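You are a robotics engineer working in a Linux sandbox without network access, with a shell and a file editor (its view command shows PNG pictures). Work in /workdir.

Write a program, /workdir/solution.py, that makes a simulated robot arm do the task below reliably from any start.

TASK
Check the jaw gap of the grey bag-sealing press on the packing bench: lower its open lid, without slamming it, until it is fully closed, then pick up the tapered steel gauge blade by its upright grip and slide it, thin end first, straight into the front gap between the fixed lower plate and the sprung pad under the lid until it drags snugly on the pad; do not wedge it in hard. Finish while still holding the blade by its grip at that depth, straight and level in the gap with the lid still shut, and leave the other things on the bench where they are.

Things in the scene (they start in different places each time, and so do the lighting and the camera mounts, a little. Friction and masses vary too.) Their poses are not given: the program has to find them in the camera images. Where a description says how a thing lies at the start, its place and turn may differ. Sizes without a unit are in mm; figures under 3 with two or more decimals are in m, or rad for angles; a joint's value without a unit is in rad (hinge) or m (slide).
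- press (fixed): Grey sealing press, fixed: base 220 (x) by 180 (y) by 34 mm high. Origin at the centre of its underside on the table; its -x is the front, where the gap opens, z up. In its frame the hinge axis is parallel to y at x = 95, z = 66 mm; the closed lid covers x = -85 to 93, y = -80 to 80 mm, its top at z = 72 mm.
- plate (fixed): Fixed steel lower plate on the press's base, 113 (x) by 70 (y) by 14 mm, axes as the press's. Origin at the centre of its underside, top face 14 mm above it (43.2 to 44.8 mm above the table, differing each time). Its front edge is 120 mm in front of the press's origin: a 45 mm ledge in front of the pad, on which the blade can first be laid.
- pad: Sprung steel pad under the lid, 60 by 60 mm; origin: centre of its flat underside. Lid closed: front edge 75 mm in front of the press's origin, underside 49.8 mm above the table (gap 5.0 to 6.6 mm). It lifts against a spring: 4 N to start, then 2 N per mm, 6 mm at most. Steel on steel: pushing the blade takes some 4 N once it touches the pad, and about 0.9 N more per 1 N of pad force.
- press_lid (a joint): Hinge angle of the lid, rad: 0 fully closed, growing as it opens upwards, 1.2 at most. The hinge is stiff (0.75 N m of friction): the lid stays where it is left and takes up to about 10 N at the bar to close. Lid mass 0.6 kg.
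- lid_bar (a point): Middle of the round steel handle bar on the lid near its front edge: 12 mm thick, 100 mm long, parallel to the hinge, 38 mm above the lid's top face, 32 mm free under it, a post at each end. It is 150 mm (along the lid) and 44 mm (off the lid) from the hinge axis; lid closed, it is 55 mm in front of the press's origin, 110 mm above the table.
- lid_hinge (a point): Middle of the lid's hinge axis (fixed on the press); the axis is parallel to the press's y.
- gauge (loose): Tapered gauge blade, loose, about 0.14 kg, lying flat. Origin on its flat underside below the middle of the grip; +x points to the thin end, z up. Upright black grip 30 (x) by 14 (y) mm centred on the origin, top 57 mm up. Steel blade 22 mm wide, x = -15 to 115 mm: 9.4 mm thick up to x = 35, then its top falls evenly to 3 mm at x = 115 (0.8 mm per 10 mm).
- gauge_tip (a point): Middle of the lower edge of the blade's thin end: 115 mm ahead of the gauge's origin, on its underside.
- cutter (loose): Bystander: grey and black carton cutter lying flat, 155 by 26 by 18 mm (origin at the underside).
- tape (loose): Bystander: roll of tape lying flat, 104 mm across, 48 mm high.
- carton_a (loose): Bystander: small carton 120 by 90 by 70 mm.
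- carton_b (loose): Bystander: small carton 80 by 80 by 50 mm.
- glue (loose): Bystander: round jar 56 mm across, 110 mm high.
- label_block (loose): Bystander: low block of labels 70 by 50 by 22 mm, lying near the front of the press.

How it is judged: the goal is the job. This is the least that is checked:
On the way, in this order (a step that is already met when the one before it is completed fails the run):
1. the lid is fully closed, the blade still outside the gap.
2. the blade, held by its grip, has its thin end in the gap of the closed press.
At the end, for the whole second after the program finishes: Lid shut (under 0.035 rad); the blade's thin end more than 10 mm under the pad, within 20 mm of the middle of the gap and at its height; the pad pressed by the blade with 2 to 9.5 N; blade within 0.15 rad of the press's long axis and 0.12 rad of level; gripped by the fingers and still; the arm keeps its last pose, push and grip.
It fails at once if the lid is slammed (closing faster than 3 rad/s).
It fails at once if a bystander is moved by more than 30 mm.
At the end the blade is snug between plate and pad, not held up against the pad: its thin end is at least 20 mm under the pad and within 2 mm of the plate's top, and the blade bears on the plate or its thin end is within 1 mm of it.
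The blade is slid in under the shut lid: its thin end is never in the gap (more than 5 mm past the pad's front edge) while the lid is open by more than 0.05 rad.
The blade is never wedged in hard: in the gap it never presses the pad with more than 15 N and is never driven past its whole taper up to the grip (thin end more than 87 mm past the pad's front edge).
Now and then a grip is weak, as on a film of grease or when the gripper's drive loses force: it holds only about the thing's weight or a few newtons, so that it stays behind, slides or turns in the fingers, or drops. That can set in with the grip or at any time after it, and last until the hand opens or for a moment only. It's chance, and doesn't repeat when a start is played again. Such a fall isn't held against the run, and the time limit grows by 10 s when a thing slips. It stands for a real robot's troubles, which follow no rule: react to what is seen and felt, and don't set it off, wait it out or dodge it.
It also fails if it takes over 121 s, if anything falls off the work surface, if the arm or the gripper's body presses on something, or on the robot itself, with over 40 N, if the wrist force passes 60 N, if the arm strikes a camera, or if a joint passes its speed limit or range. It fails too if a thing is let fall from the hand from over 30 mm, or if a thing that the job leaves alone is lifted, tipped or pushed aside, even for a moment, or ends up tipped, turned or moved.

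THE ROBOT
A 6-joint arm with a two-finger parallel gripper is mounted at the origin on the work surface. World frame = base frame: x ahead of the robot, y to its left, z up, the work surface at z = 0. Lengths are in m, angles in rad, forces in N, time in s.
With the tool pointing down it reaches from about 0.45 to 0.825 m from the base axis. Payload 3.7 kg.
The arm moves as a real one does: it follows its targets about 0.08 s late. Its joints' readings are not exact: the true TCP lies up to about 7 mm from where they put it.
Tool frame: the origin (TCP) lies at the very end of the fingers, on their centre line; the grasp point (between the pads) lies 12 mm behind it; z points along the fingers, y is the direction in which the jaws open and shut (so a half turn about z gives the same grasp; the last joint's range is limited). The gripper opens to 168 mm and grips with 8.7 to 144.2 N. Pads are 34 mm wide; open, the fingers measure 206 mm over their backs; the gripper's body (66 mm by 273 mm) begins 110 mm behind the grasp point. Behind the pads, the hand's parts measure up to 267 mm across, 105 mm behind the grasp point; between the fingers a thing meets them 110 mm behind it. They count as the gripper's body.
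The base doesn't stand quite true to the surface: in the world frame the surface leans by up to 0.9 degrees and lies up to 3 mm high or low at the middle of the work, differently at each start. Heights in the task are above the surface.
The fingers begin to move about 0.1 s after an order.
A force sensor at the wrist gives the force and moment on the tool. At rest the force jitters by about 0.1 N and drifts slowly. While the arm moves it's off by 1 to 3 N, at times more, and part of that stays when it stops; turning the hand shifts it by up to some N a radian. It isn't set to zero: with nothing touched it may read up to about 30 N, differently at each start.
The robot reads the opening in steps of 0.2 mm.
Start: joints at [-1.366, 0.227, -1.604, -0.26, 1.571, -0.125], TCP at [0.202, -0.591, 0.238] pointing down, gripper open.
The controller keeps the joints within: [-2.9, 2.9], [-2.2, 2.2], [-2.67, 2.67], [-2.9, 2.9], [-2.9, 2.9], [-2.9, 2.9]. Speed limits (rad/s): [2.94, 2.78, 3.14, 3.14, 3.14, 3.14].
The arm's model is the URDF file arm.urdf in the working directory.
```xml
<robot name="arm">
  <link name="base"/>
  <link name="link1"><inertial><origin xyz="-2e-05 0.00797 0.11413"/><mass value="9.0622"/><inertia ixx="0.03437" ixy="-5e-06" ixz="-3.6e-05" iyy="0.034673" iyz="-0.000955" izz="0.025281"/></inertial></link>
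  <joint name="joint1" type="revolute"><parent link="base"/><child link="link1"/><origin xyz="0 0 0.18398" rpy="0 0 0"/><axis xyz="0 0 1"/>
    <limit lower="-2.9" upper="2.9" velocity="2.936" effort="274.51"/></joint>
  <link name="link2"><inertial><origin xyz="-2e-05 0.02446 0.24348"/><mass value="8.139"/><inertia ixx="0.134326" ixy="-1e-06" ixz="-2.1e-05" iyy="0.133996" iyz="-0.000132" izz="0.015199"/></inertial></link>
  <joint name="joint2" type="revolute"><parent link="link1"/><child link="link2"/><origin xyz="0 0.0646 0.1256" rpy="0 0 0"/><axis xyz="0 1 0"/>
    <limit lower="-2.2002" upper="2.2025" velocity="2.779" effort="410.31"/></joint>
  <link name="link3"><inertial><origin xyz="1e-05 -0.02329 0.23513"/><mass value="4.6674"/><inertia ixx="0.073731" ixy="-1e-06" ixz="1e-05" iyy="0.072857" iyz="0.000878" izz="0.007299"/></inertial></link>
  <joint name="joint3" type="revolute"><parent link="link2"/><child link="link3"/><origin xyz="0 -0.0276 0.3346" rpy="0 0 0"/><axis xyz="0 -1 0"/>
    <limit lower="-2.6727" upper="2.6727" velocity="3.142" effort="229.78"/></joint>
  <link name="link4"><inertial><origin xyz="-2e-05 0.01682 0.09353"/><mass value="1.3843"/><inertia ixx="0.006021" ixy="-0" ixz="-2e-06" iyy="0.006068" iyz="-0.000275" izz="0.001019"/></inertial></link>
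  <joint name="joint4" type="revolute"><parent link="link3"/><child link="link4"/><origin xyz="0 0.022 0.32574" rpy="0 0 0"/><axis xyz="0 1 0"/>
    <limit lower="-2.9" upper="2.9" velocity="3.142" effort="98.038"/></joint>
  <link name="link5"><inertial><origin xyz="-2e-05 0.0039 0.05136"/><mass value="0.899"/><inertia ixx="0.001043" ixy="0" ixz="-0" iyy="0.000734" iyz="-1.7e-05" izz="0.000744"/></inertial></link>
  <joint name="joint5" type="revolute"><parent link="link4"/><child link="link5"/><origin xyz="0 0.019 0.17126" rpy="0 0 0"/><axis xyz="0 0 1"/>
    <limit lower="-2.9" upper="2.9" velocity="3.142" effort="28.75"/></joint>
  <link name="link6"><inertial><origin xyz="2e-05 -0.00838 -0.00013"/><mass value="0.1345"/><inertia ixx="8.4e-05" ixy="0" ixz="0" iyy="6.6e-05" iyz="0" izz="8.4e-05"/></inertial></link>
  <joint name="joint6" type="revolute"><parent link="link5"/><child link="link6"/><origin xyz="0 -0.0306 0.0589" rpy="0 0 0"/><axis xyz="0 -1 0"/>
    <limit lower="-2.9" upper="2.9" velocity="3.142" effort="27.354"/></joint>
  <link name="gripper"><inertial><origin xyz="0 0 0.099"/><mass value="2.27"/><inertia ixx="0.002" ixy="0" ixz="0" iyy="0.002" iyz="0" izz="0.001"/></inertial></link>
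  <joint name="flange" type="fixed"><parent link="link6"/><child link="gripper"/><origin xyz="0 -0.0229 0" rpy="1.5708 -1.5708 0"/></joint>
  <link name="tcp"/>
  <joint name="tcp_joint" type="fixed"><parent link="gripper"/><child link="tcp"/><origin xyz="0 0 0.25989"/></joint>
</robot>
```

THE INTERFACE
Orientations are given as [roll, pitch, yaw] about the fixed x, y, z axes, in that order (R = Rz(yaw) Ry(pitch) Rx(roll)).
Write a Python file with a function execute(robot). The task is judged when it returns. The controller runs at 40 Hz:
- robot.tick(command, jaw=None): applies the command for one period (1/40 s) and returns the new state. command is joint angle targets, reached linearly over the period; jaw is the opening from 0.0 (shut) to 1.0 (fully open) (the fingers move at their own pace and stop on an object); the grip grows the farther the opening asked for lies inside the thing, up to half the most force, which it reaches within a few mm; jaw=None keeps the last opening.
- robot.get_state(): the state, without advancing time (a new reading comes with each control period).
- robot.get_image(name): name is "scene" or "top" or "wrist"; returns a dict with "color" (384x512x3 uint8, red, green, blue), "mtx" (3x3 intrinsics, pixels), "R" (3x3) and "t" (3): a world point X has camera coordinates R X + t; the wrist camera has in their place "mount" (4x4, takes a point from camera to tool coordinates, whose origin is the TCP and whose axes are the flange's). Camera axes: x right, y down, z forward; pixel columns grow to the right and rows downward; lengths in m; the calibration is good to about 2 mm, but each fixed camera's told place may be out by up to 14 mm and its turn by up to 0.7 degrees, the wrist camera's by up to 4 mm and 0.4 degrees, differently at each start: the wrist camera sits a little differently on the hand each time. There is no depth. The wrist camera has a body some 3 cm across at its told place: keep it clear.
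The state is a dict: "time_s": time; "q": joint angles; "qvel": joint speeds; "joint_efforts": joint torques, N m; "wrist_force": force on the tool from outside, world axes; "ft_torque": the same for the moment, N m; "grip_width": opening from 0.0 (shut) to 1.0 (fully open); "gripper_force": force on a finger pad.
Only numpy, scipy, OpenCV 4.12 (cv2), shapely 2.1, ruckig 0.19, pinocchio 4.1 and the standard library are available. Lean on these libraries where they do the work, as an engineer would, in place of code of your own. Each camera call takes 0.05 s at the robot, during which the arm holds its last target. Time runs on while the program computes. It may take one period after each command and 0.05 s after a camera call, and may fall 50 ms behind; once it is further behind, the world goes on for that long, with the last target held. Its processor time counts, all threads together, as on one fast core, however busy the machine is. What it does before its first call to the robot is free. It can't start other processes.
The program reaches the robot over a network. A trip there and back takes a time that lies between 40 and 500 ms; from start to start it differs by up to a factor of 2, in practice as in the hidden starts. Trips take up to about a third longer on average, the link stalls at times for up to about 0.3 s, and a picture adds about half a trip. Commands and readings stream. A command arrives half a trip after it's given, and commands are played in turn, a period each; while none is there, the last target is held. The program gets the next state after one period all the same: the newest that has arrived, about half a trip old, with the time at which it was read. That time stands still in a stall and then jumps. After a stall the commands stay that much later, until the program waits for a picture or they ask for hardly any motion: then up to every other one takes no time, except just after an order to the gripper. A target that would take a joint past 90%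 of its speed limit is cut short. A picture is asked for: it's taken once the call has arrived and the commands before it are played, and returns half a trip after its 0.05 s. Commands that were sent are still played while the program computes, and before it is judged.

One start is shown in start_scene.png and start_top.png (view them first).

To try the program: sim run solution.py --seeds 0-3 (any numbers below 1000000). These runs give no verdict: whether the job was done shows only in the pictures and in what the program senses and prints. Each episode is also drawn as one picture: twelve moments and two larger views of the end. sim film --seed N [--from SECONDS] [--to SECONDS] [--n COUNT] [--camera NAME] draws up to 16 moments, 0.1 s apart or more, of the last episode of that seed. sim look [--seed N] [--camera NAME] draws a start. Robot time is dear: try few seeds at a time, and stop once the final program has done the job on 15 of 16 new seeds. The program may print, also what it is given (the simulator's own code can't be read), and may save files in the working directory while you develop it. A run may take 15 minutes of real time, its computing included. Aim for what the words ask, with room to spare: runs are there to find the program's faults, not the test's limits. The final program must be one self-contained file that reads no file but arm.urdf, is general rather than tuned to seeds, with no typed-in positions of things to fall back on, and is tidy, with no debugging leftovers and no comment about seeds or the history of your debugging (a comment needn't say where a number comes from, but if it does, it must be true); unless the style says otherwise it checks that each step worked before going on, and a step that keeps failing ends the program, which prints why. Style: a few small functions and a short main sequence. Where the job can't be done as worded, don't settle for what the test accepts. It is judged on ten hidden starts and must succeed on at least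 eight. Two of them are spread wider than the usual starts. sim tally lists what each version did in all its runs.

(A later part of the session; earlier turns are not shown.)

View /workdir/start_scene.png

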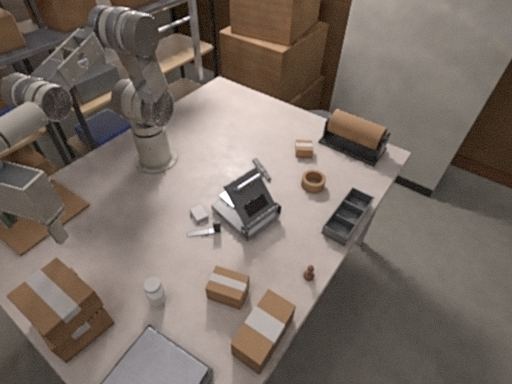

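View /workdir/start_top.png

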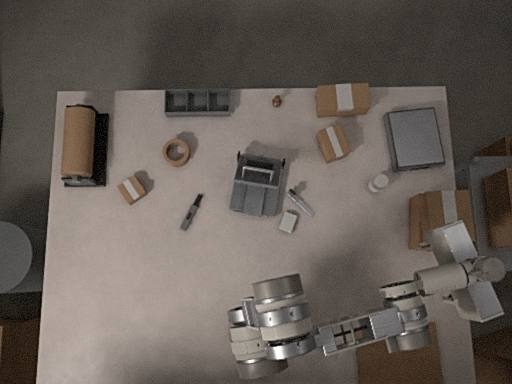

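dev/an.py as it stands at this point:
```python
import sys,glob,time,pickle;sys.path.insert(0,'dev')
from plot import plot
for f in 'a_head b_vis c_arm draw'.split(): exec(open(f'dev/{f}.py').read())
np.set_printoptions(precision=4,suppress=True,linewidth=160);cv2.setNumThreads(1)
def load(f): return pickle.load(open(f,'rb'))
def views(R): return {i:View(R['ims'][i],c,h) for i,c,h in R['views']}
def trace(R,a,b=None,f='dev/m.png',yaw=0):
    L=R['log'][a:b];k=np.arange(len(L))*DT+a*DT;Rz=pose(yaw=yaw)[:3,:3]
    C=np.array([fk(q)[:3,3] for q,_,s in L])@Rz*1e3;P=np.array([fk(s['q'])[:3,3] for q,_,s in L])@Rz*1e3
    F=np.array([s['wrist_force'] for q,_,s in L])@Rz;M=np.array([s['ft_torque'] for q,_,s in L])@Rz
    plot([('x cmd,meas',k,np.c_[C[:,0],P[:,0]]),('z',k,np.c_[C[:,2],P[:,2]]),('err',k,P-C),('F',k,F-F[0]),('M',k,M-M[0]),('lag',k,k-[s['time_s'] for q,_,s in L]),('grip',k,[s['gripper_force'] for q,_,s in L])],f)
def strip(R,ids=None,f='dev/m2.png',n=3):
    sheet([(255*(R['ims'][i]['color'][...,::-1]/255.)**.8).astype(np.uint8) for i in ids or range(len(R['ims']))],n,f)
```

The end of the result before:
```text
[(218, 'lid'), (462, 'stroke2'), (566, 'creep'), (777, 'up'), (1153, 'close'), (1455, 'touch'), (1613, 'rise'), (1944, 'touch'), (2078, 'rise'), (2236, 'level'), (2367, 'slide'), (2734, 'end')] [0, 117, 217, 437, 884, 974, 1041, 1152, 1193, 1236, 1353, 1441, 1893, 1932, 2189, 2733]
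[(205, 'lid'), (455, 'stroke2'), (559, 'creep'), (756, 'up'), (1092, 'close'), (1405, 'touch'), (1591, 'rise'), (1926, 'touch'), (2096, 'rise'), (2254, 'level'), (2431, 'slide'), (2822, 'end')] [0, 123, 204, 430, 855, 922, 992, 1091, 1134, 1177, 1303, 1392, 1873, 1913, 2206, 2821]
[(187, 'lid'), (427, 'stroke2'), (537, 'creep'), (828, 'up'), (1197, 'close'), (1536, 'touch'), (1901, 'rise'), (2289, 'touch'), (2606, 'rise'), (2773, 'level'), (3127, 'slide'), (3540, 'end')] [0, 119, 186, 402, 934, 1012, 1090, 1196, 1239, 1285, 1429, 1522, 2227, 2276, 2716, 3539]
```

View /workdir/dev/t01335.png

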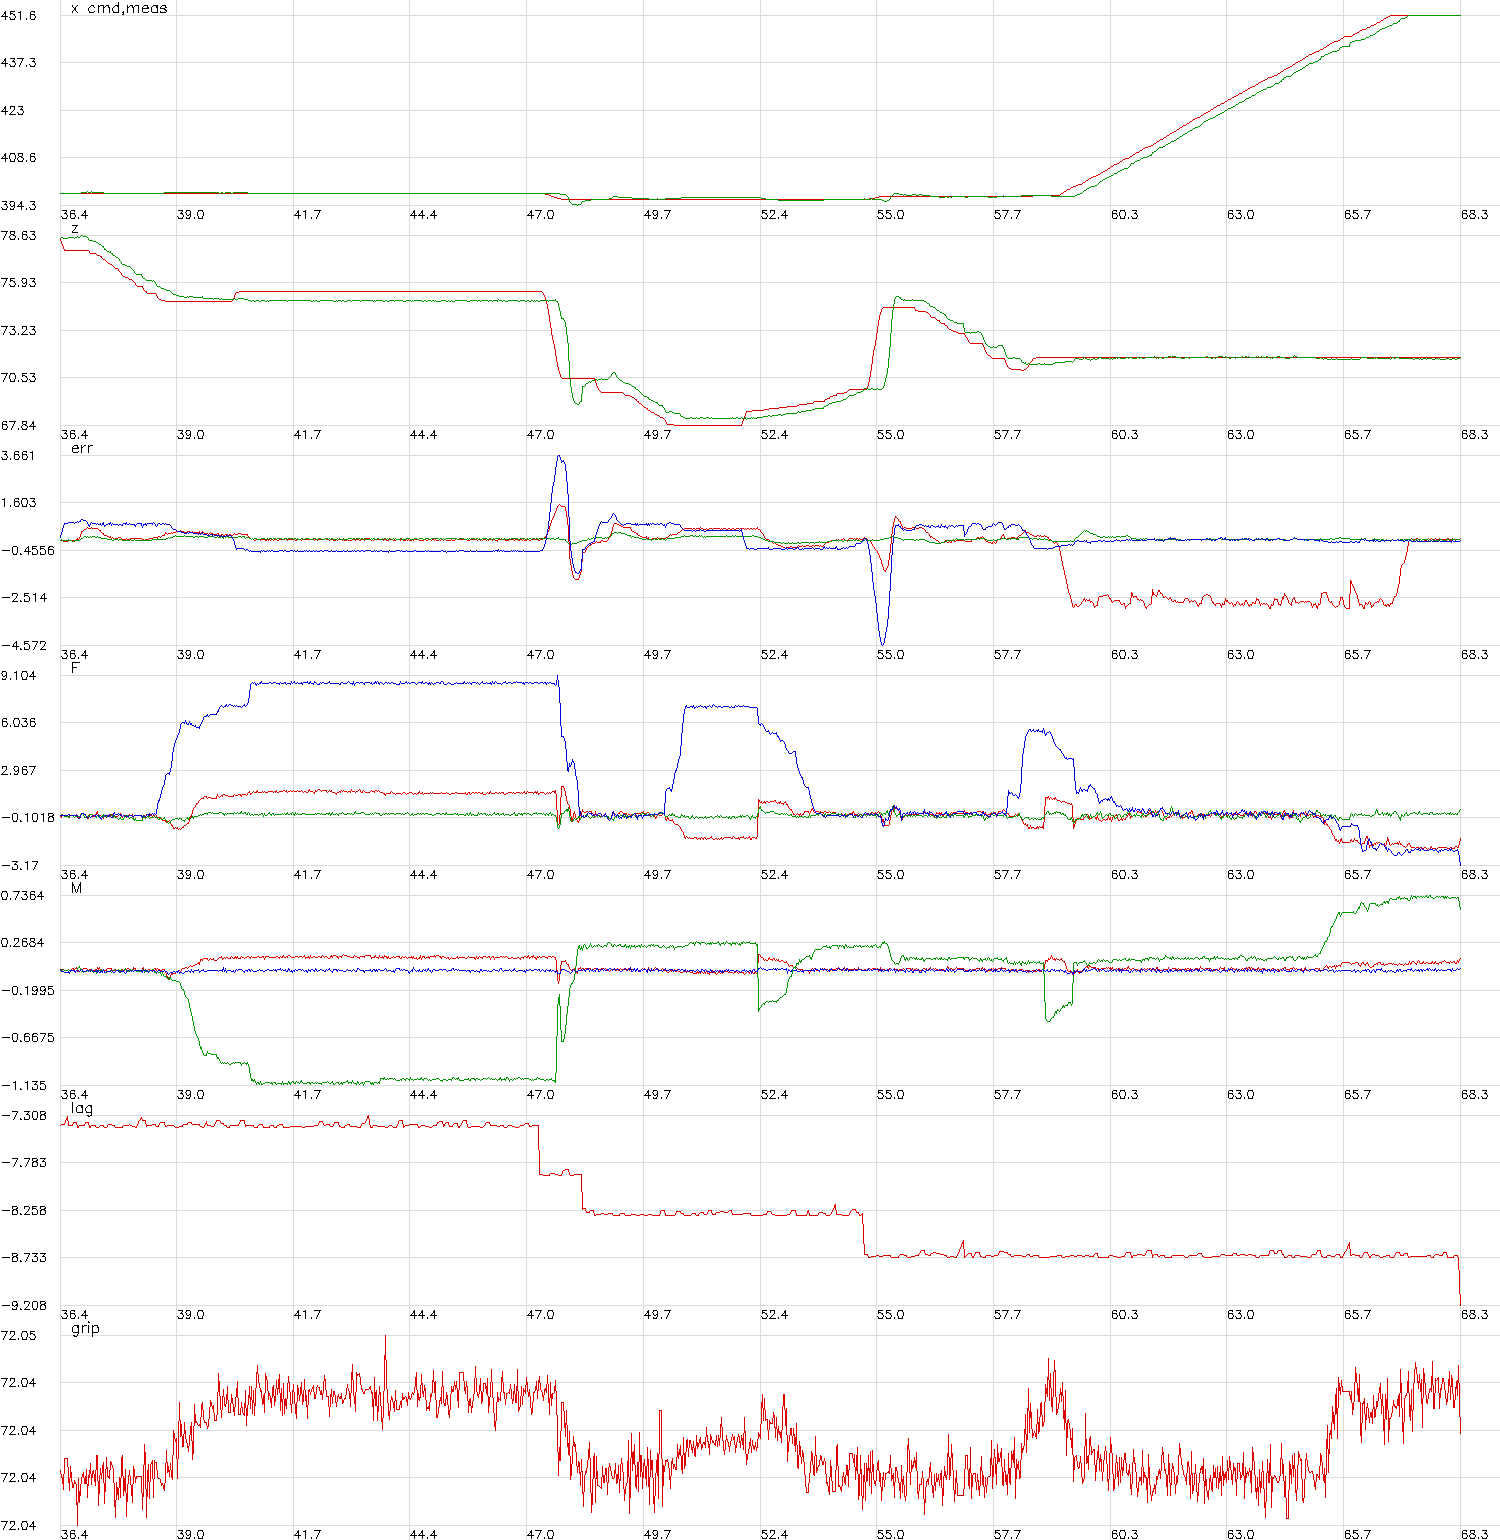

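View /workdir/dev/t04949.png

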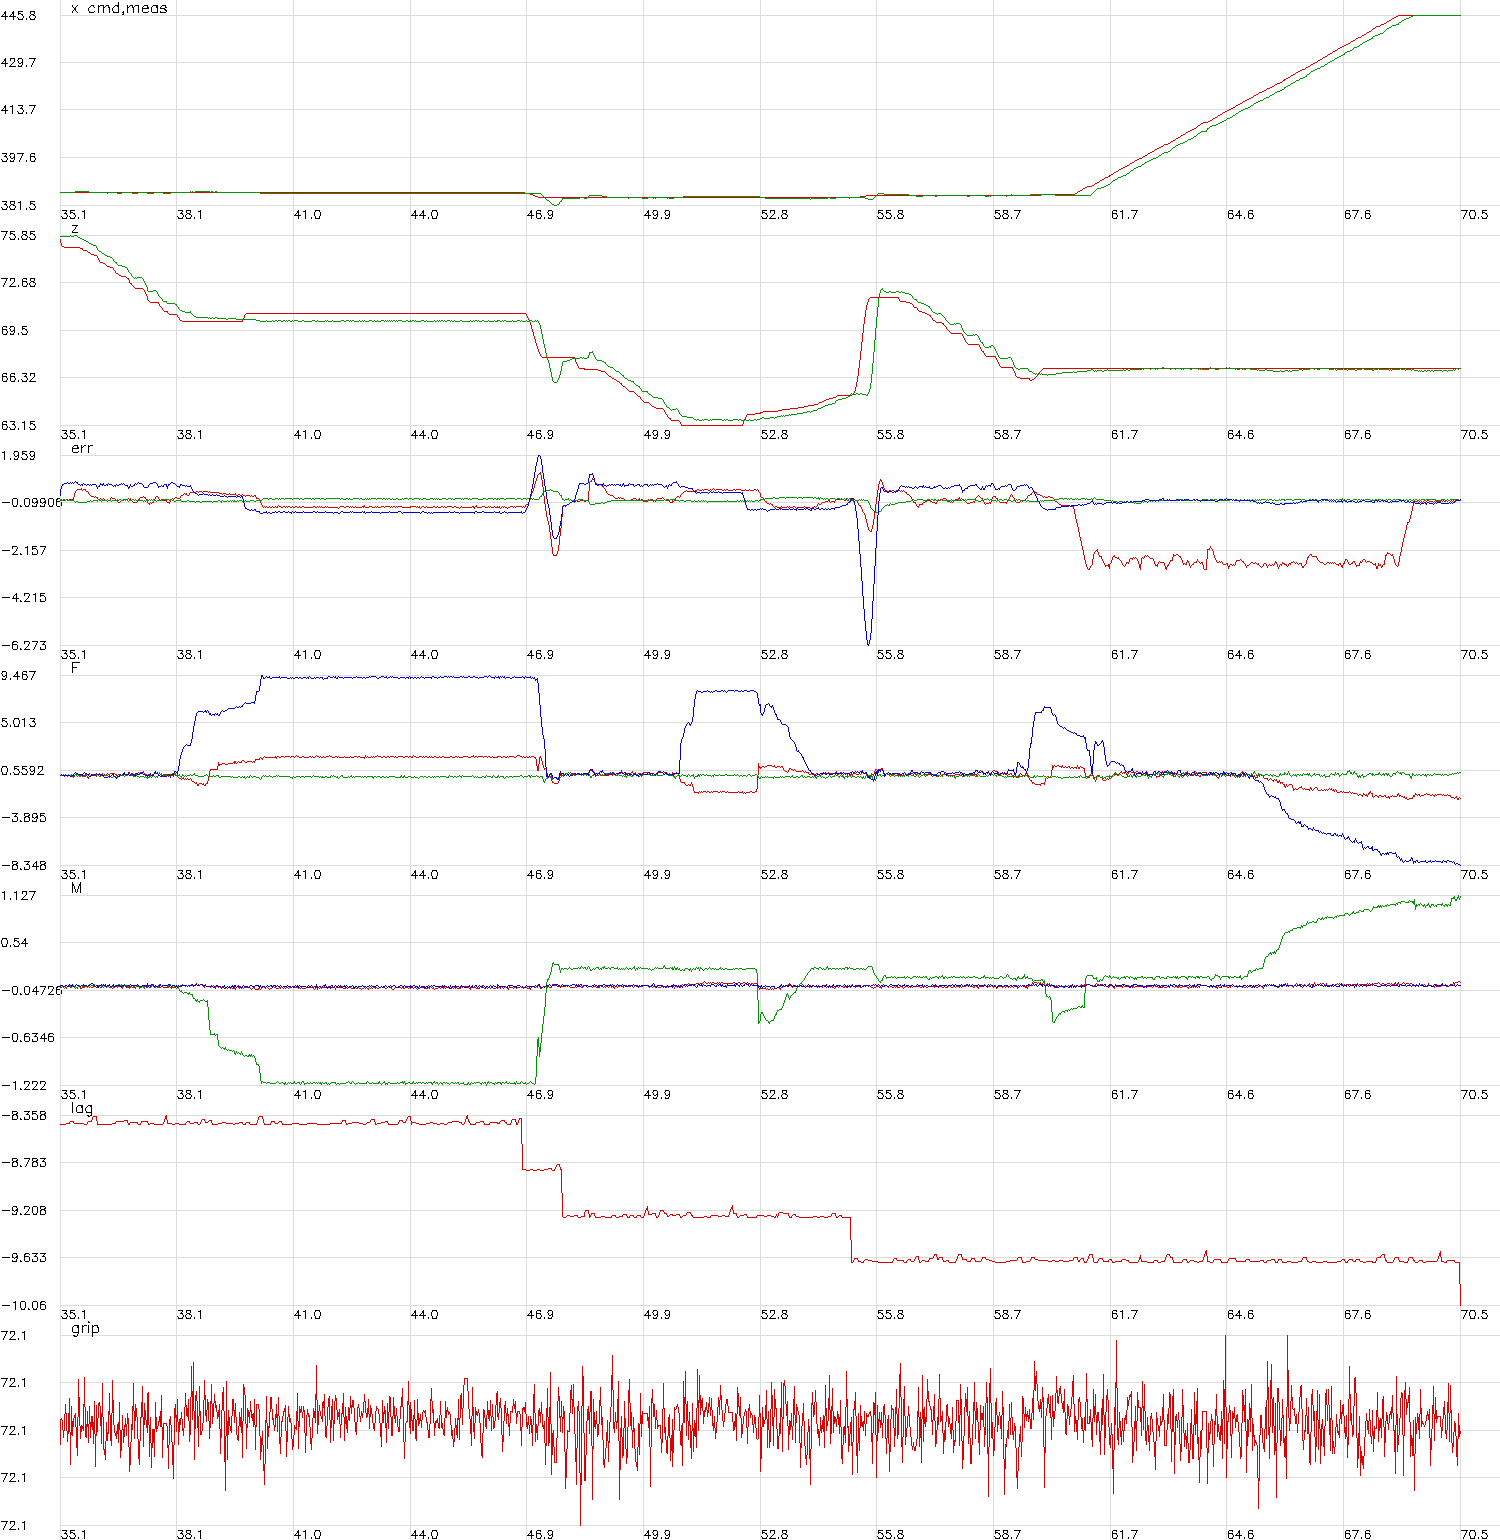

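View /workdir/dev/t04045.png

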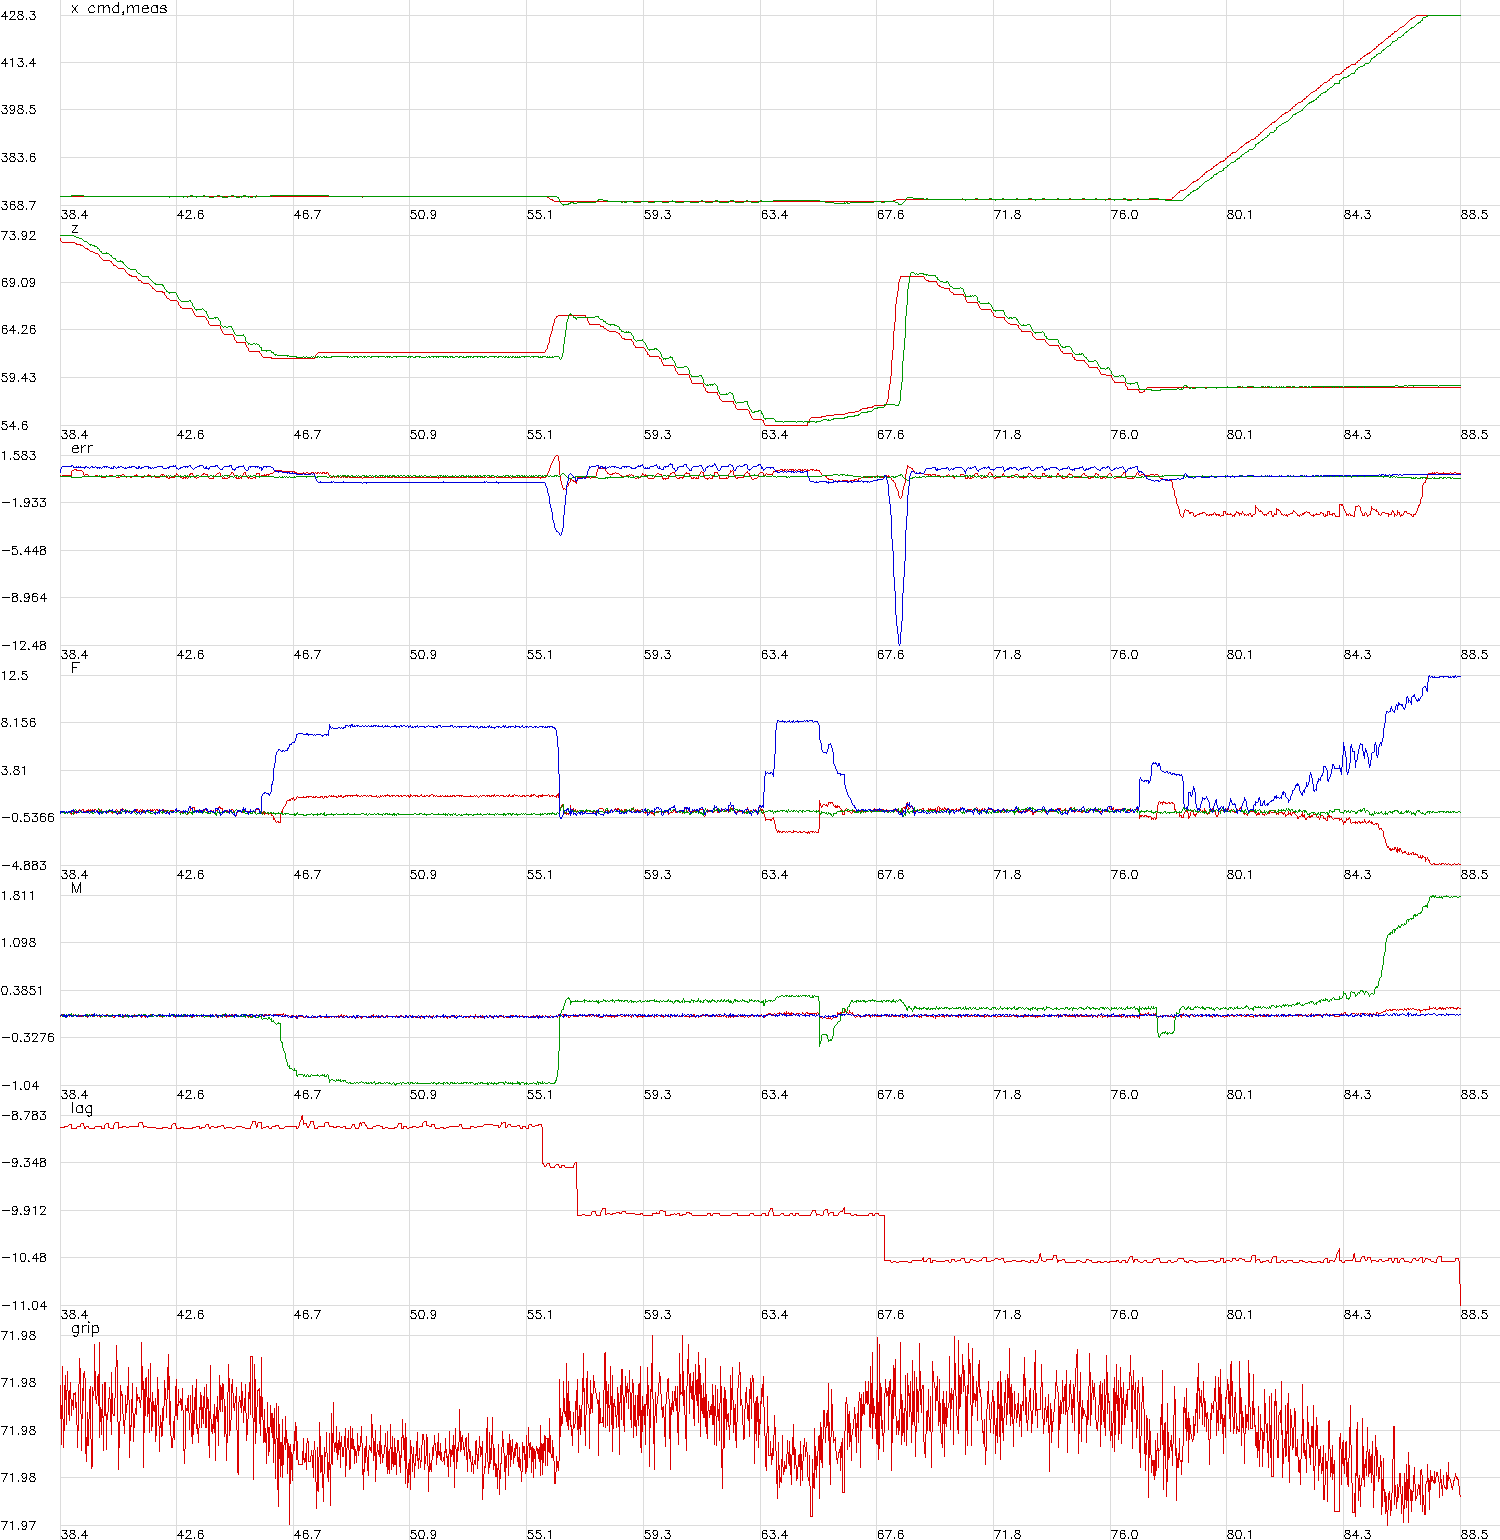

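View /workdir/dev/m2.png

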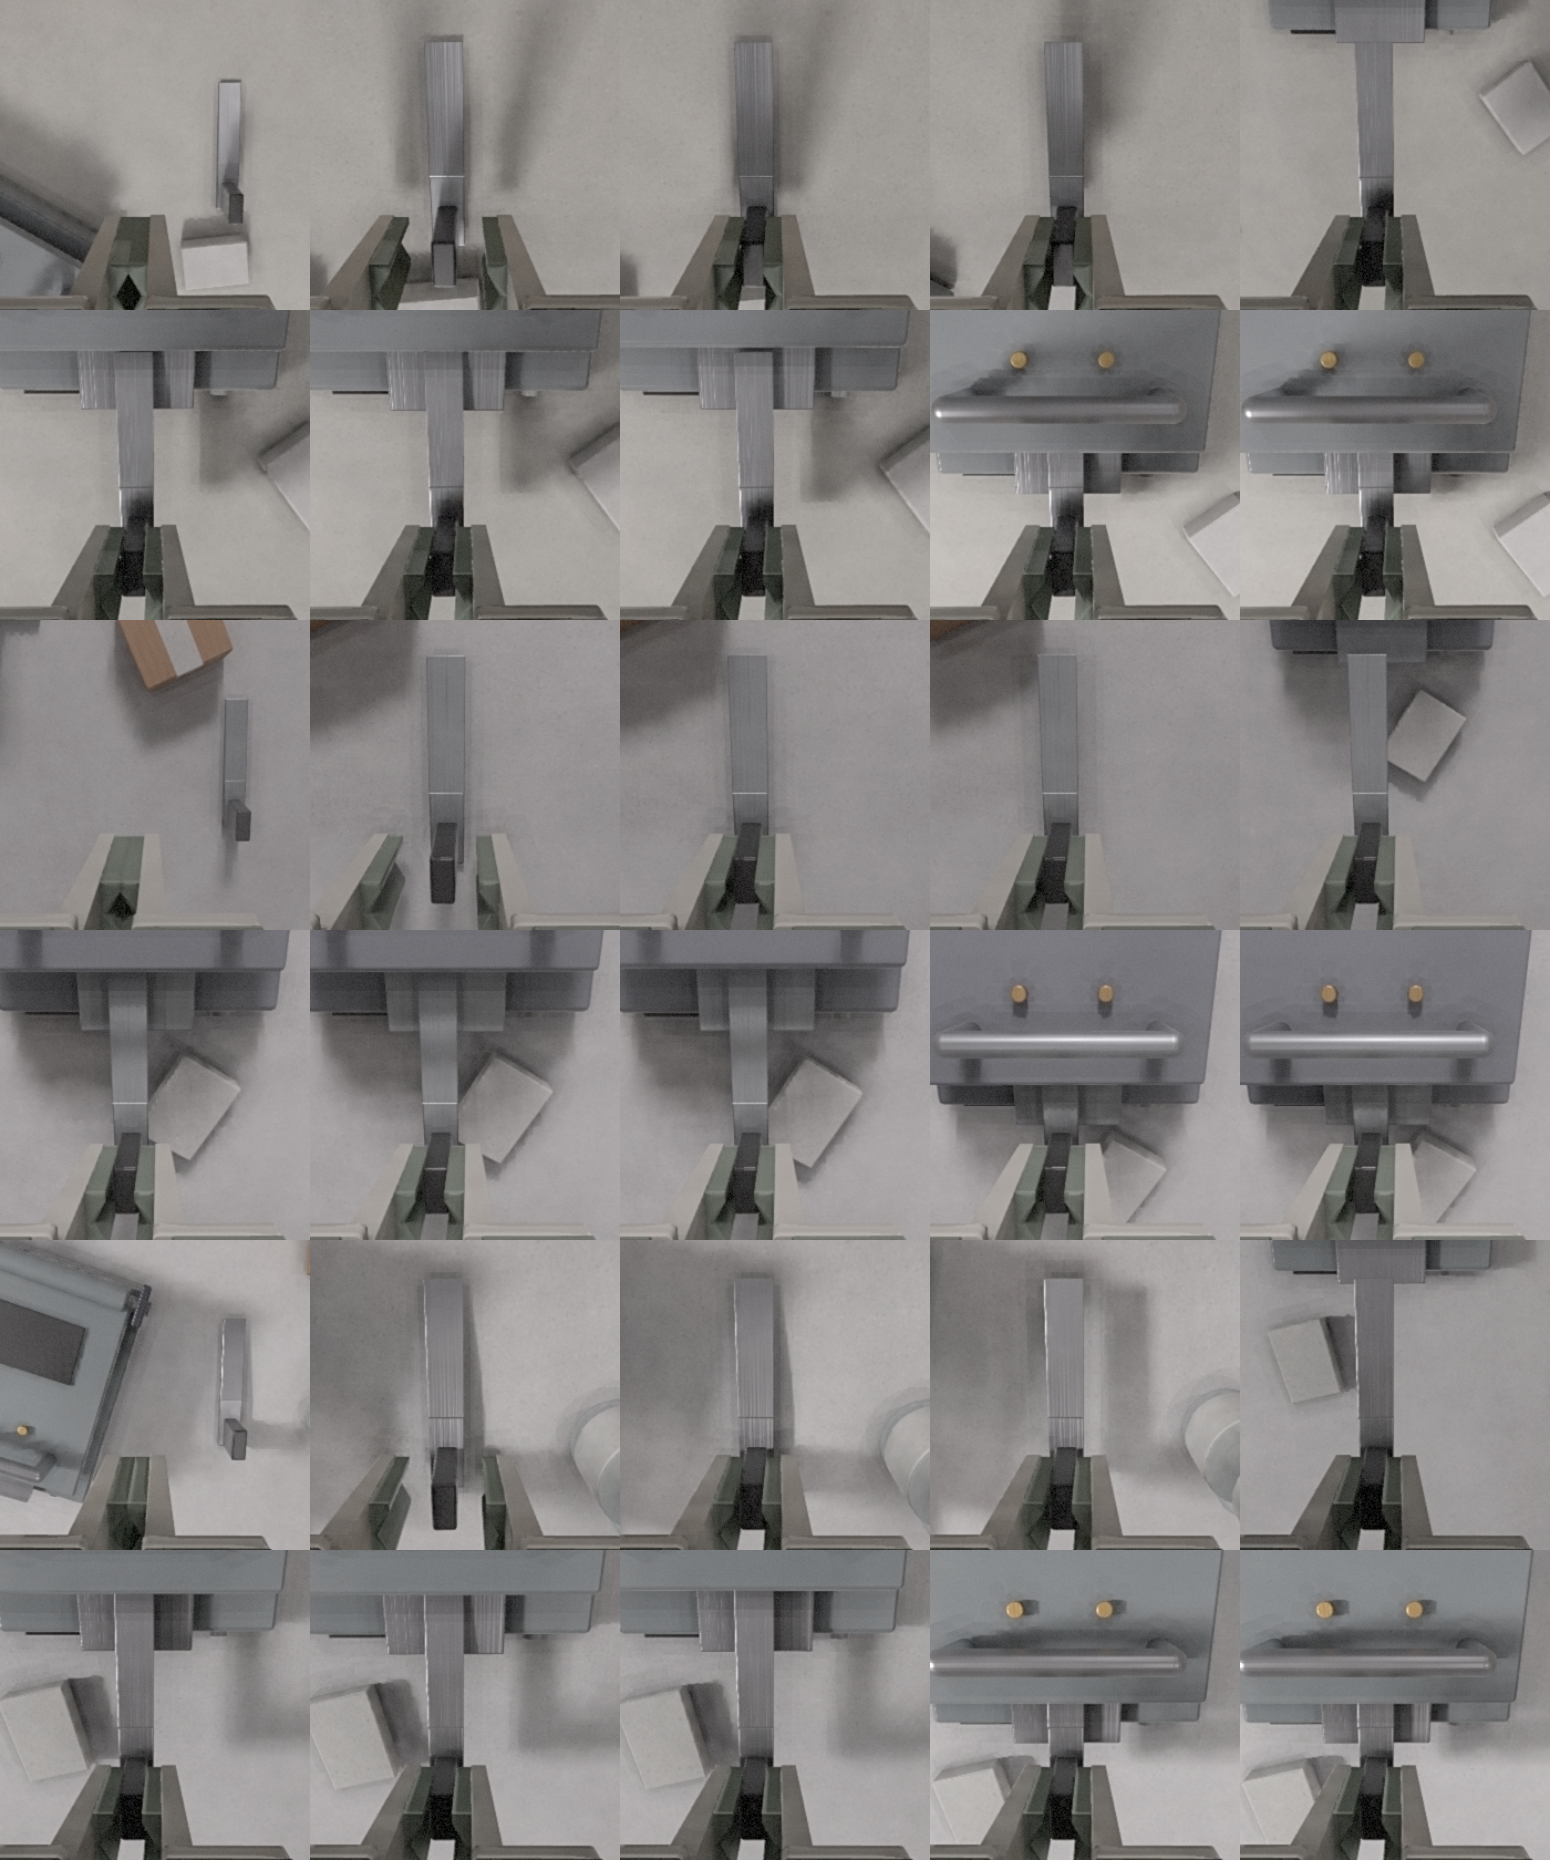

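```bash
cd /workdir; cat > dev/t5.py <<'E'
exec(open('dev/an.py').read())
hold = pose(0, 0, .024, pitch=.12) @ DOWN
P=[];L=[]
for n,pr in (('01335',[.63,.0309,-.0015,-.2898]),('04949',[.5613,.1565,-.0043,.2677]),('04045',[.5533,-.1308,-.0063,-.2511])):
  R=load(f'dev/rec/e2_{n}.pkl');V=views(R);press=pose(*pr);log=R['log']
  print(n,[round(s['gripper_force']) for q,j,s in log[R['ims'][7]['k']:R['ims'][9]['k']+40:3]])
  for i in (7,8,9,10,11,12,13,14,15):
    T=fk(log[R['ims'][i]['k']][2]['q']);G=T@inv(hold)
    v=View(R['ims'][i],inv(G)@V[i].camera,[apply(inv(G),c) for c in [h for k,_,h in R['views'] if k==i][0]])
    p,s=refine(gauge_parts,[v],np.zeros(6),[.003,.002,.003,.02,0,0])
    if i==8: ref=p
    print(i,p[:3]*1e3,p[3:],s,end='  ')
    if i>8: p2,s2=refine(gauge_parts,[v],ref,[.003,0,.003,0,.03,0]);print((p2-ref)[[0,2,4]]*1e3,s2,end='')
    print()
    if i in(7,8,10,15): L.append(draw(R['ims'][i],v,gauge_parts(p)))
    if i in(10,11):
      p,s=refine(press_parts,[V[i]],np.r_[pr,0],[.003,.003,.003,.02,0]);print('   press',(p[:3]-pr[:3])*1e3,p[3]-pr[3],s)
  for a,b in R['marks']:
    if b in('touch','level'):
      S=[s for q,j,s in log[a:a+420]];F=np.array([s['wrist_force'] for s in S]);F=F-F[:6].mean(0)
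      k=np.argmax(F[:,2]>2);G=np.array([inv(press)@fk(s['q'])@inv(hold) for s in S[k-25:k+14]]);F=F[k-25:k+14]
      tip=apply(G,np.array([[.115,0,0]]))[:,0];pitch=-G[:,2,0];edge=tip[:,2]+pitch*(tip[:,0]+.12)
      m=F[:,2]>.8;z=np.minimum(tip[:,2],edge)*1e3;c=np.polyfit(F[m,2],z[m],1)
      print(b,'pitch',pitch[25],'tip',tip[25]*1e3,'edge',edge[25]*1e3,'fit',c,np.std(z[m]-np.polyval(c,F[m,2])),'first',z[25]-c[0]*F[25,2])
      P.append((b,z,F[:,2]))
plot(P,H=170);sheet([cv2.resize(i,(400,400)) for i in L],4,'dev/m2.png')
E
python3 dev/t5.py
```

View /workdir/dev/m.png

View /workdir/dev/m2.png

```text
01335 [0, 0, 0, 0, 0, 0, 0, 0, 3, 72, 72, 72, 72, 72, 72, 72, 72, 72, 72, 72, 72, 72, 72, 72, 72, 72, 72, 72, 72, 72, 72, 72, 72, 72, 72, 72, 72, 72, 72, 72, 72, 72]
7 [-2.4245 -0.2592 -7.1501] [-0.0124  0.      0.    ] 0.41412893  
8 [-2.453   1.0523 -7.3269] [-0.0006  0.      0.    ] 0.40924218  
9 [1.2271 0.1546 1.9466] [-0.0014  0.      0.    ] 0.40476254  [-0.6644  0.0131 30.8895] 0.39848644
10 [ -3.3283   0.5749 -10.9253] [-0.0051  0.      0.    ] 0.45899707  [ -6.3181 -13.6256  57.6527] 0.43827477
   press [-0.0484  0.8555 -6.4647] -0.000360165095742937 0.31704372
11 [-1.1664  0.2094 -1.9897] [-0.003  0.     0.   ] 0.4668719  [  1.5695 -14.8701 -90.859 ] 0.43097946
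   press [0.799  0.5487 0.1862] 0.008043661506838051 0.21669234
12 [-2.0081  0.7936 -5.2367] [-0.0137  0.      0.    ] 0.43511963  [  0.2435 -15.6556 -34.0695] 0.41834253
13 [0.2289 0.3676 0.9798] [-0.0043  0.      0.    ] 0.468887  [ -0.2989 -17.1311 -12.3873] 0.4437729
14 [-0.2475  0.4431  0.205 ] [-0.004  0.     0.   ] 0.45982608  [ -0.6519 -15.985    4.216 ] 0.4421941
15 [-6.2364  1.1174 -6.3271] [-0.0058  0.      0.    ] 0.2877723  [ -0.6727   0.2722 -64.8049] 0.2948204
touch pitch 0.034616160119742036 tip [-82.8196  -0.012   49.0586] edge 50.34560284392205 fit [-0.1    49.2864] 0.013490361092268711 first 49.26339104054218
touch pitch -0.03549747371942095 tip [-82.7995   0.0335  50.1338] edge 48.81330511261447 fit [-0.0574 48.9383] 0.014851256331919742 first 48.933876516782604
level pitch -0.0006937121148172204 tip [-82.7744   0.086   49.0562] edge 49.030337490944135 fit [-0.0673 49.2154] 0.024966416485457908 first 49.18415014801979
04949 [0, 0, 0, 0, 0, 0, 0, 0, 71, 72, 72, 72, 54, 19, 13, 12, 72, 72, 72, 72, 72, 72, 72, 72, 72, 72, 72, 72, 72, 72, 72, 72, 72, 72, 72, 72, 72, 72, 72, 72, 72, 72]
7 [ 0.7031  0.0339 -0.3332] [-0.0149  0.      0.    ] 0.4529692  
8 [1.3792 3.7893 1.0244] [-0.0094  0.      0.    ] 0.32166827  
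9 [1.355  4.01   1.0748] [-0.0103  0.      0.    ] 0.32797322  [  0.6621  -3.9261 -88.9969] 0.33118108
10 [2.3841 4.32   0.1595] [-0.0064  0.      0.    ] 0.41135332  [  1.4192   0.4428 -45.0882] 0.37204343
   press [-1.2435 -0.2012 -1.807 ] 0.004168376144475905 0.33129412
11 [ 0.0094  5.0467 -2.7404] [-0.0154  0.      0.    ] 0.44598088  [ -0.0777  -4.9118 -98.448 ] 0.41733122
   press [2.1021 0.1166 1.704 ] 0.0036007189833381914 0.2873347
12 [-2.2625  5.1941 -7.5159] [-0.0126  0.      0.    ] 0.432322  [ -0.2076  -4.0653 -75.4606] 0.39004764
13 [-0.488   5.0674 -3.6623] [-0.0148  0.      0.    ] 0.43813115  [  1.2243   0.3791 -42.1802] 0.42364398
14 [-1.0641  5.0993 -4.9029] [-0.0138  0.      0.    ] 0.43962565  [  1.0111  -0.0563 -41.8949] 0.4170924
15 [ 5.364  -1.3862  8.2925] [-0.0828  0.      0.    ] 0.16537912  [  6.0672  10.1658 -43.5034] 0.20703852
touch pitch 0.03446941575776096 tip [-82.7799  -0.0491  47.131 ] edge 48.41391465315418 fit [-0.1057 47.3318] 0.033138059020569884 first 47.34794977242866
touch pitch -0.035530007163048646 tip [-82.8187  -0.0384  48.2308] edge 46.90974303290207 fit [-0.0622 47.0558] 0.01491884769068944 first 47.06742250938052
level pitch -0.000795955602284425 tip [-82.7247  -0.0743  47.102 ] edge 47.07234509324344 fit [-0.0499 47.2096] 0.016579227202817008 first 47.213712201014914
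04045 [0, 0, 0, 0, 0, 0, 0, 0, 0, 72, 72, 72, 72, 72, 72, 72, 72, 72, 72, 72, 72, 72, 72, 72, 72, 72, 72, 72, 72, 72, 72, 72, 72, 72, 72, 72, 72, 72, 72, 72, 72, 72, 72]
7 [-1.0771 -0.3589 -1.6458] [-0.0012  0.      0.    ] 0.5110989  
8 [0.0092 0.409  1.096 ] [-0.0003  0.      0.    ] 0.44085616  
9 [-0.2303  0.3258 -0.3905] [-0.0159  0.      0.    ] 0.3930895  [-0.2967 -0.1525 13.7029] 0.36779404
10 [-0.6587  0.5571 -2.6371] [-0.0128  0.      0.    ] 0.4944002  [-0.645  -1.3425 37.9015] 0.45126608
   press [-1.6093 -0.26   -3.7586] 0.00045429126521001617 0.2784933
11 [ -3.1508   0.6161 -10.6132] [-0.0075  0.      0.    ] 0.50915956  [ -3.316  -14.3264  39.5393] 0.5032767
   press [1.0582 1.169  0.7164] 0.019678839490351208 0.20068738
12 [ -3.8751   0.6672 -11.8268] [-0.0066  0.      0.    ] 0.5039085  [ -1.5467  -8.7352 -54.3044] 0.44179568
13 [-1.7306  0.4691 -4.7109] [-0.0118  0.      0.    ] 0.49385485  [-1.7511 -4.6464  1.3654] 0.47298416
14 [-1.7413  0.6134 -5.4196] [-0.0117  0.      0.    ] 0.4830209  [-2.0896 -5.4027 55.3639] 0.4607535
15 [0.5997 0.1348 1.2875] [0.0201 0.     0.    ] 0.24993645  [   4.7591   -3.4327 -154.7077] 0.25666624
touch pitch 0.03445670743031604 tip [-82.7999  -0.0144  40.3996] edge 41.68142460730173 fit [-0.0968 40.6298] 0.024812670208711505 first 40.59326703004509
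touch pitch -0.035239497457489076 tip [-82.8984   0.0441  41.6365] edge 40.32902625568371 fit [-0.0535 40.491 ] 0.014055431451667835 first 40.48670623931597
level pitch -0.00020595017566807966 tip [-82.9004  -0.0346  40.5691] edge 40.56143987144479 fit [-0.0322 40.6262] 0.020134628214573645 first 40.65300988630758
```

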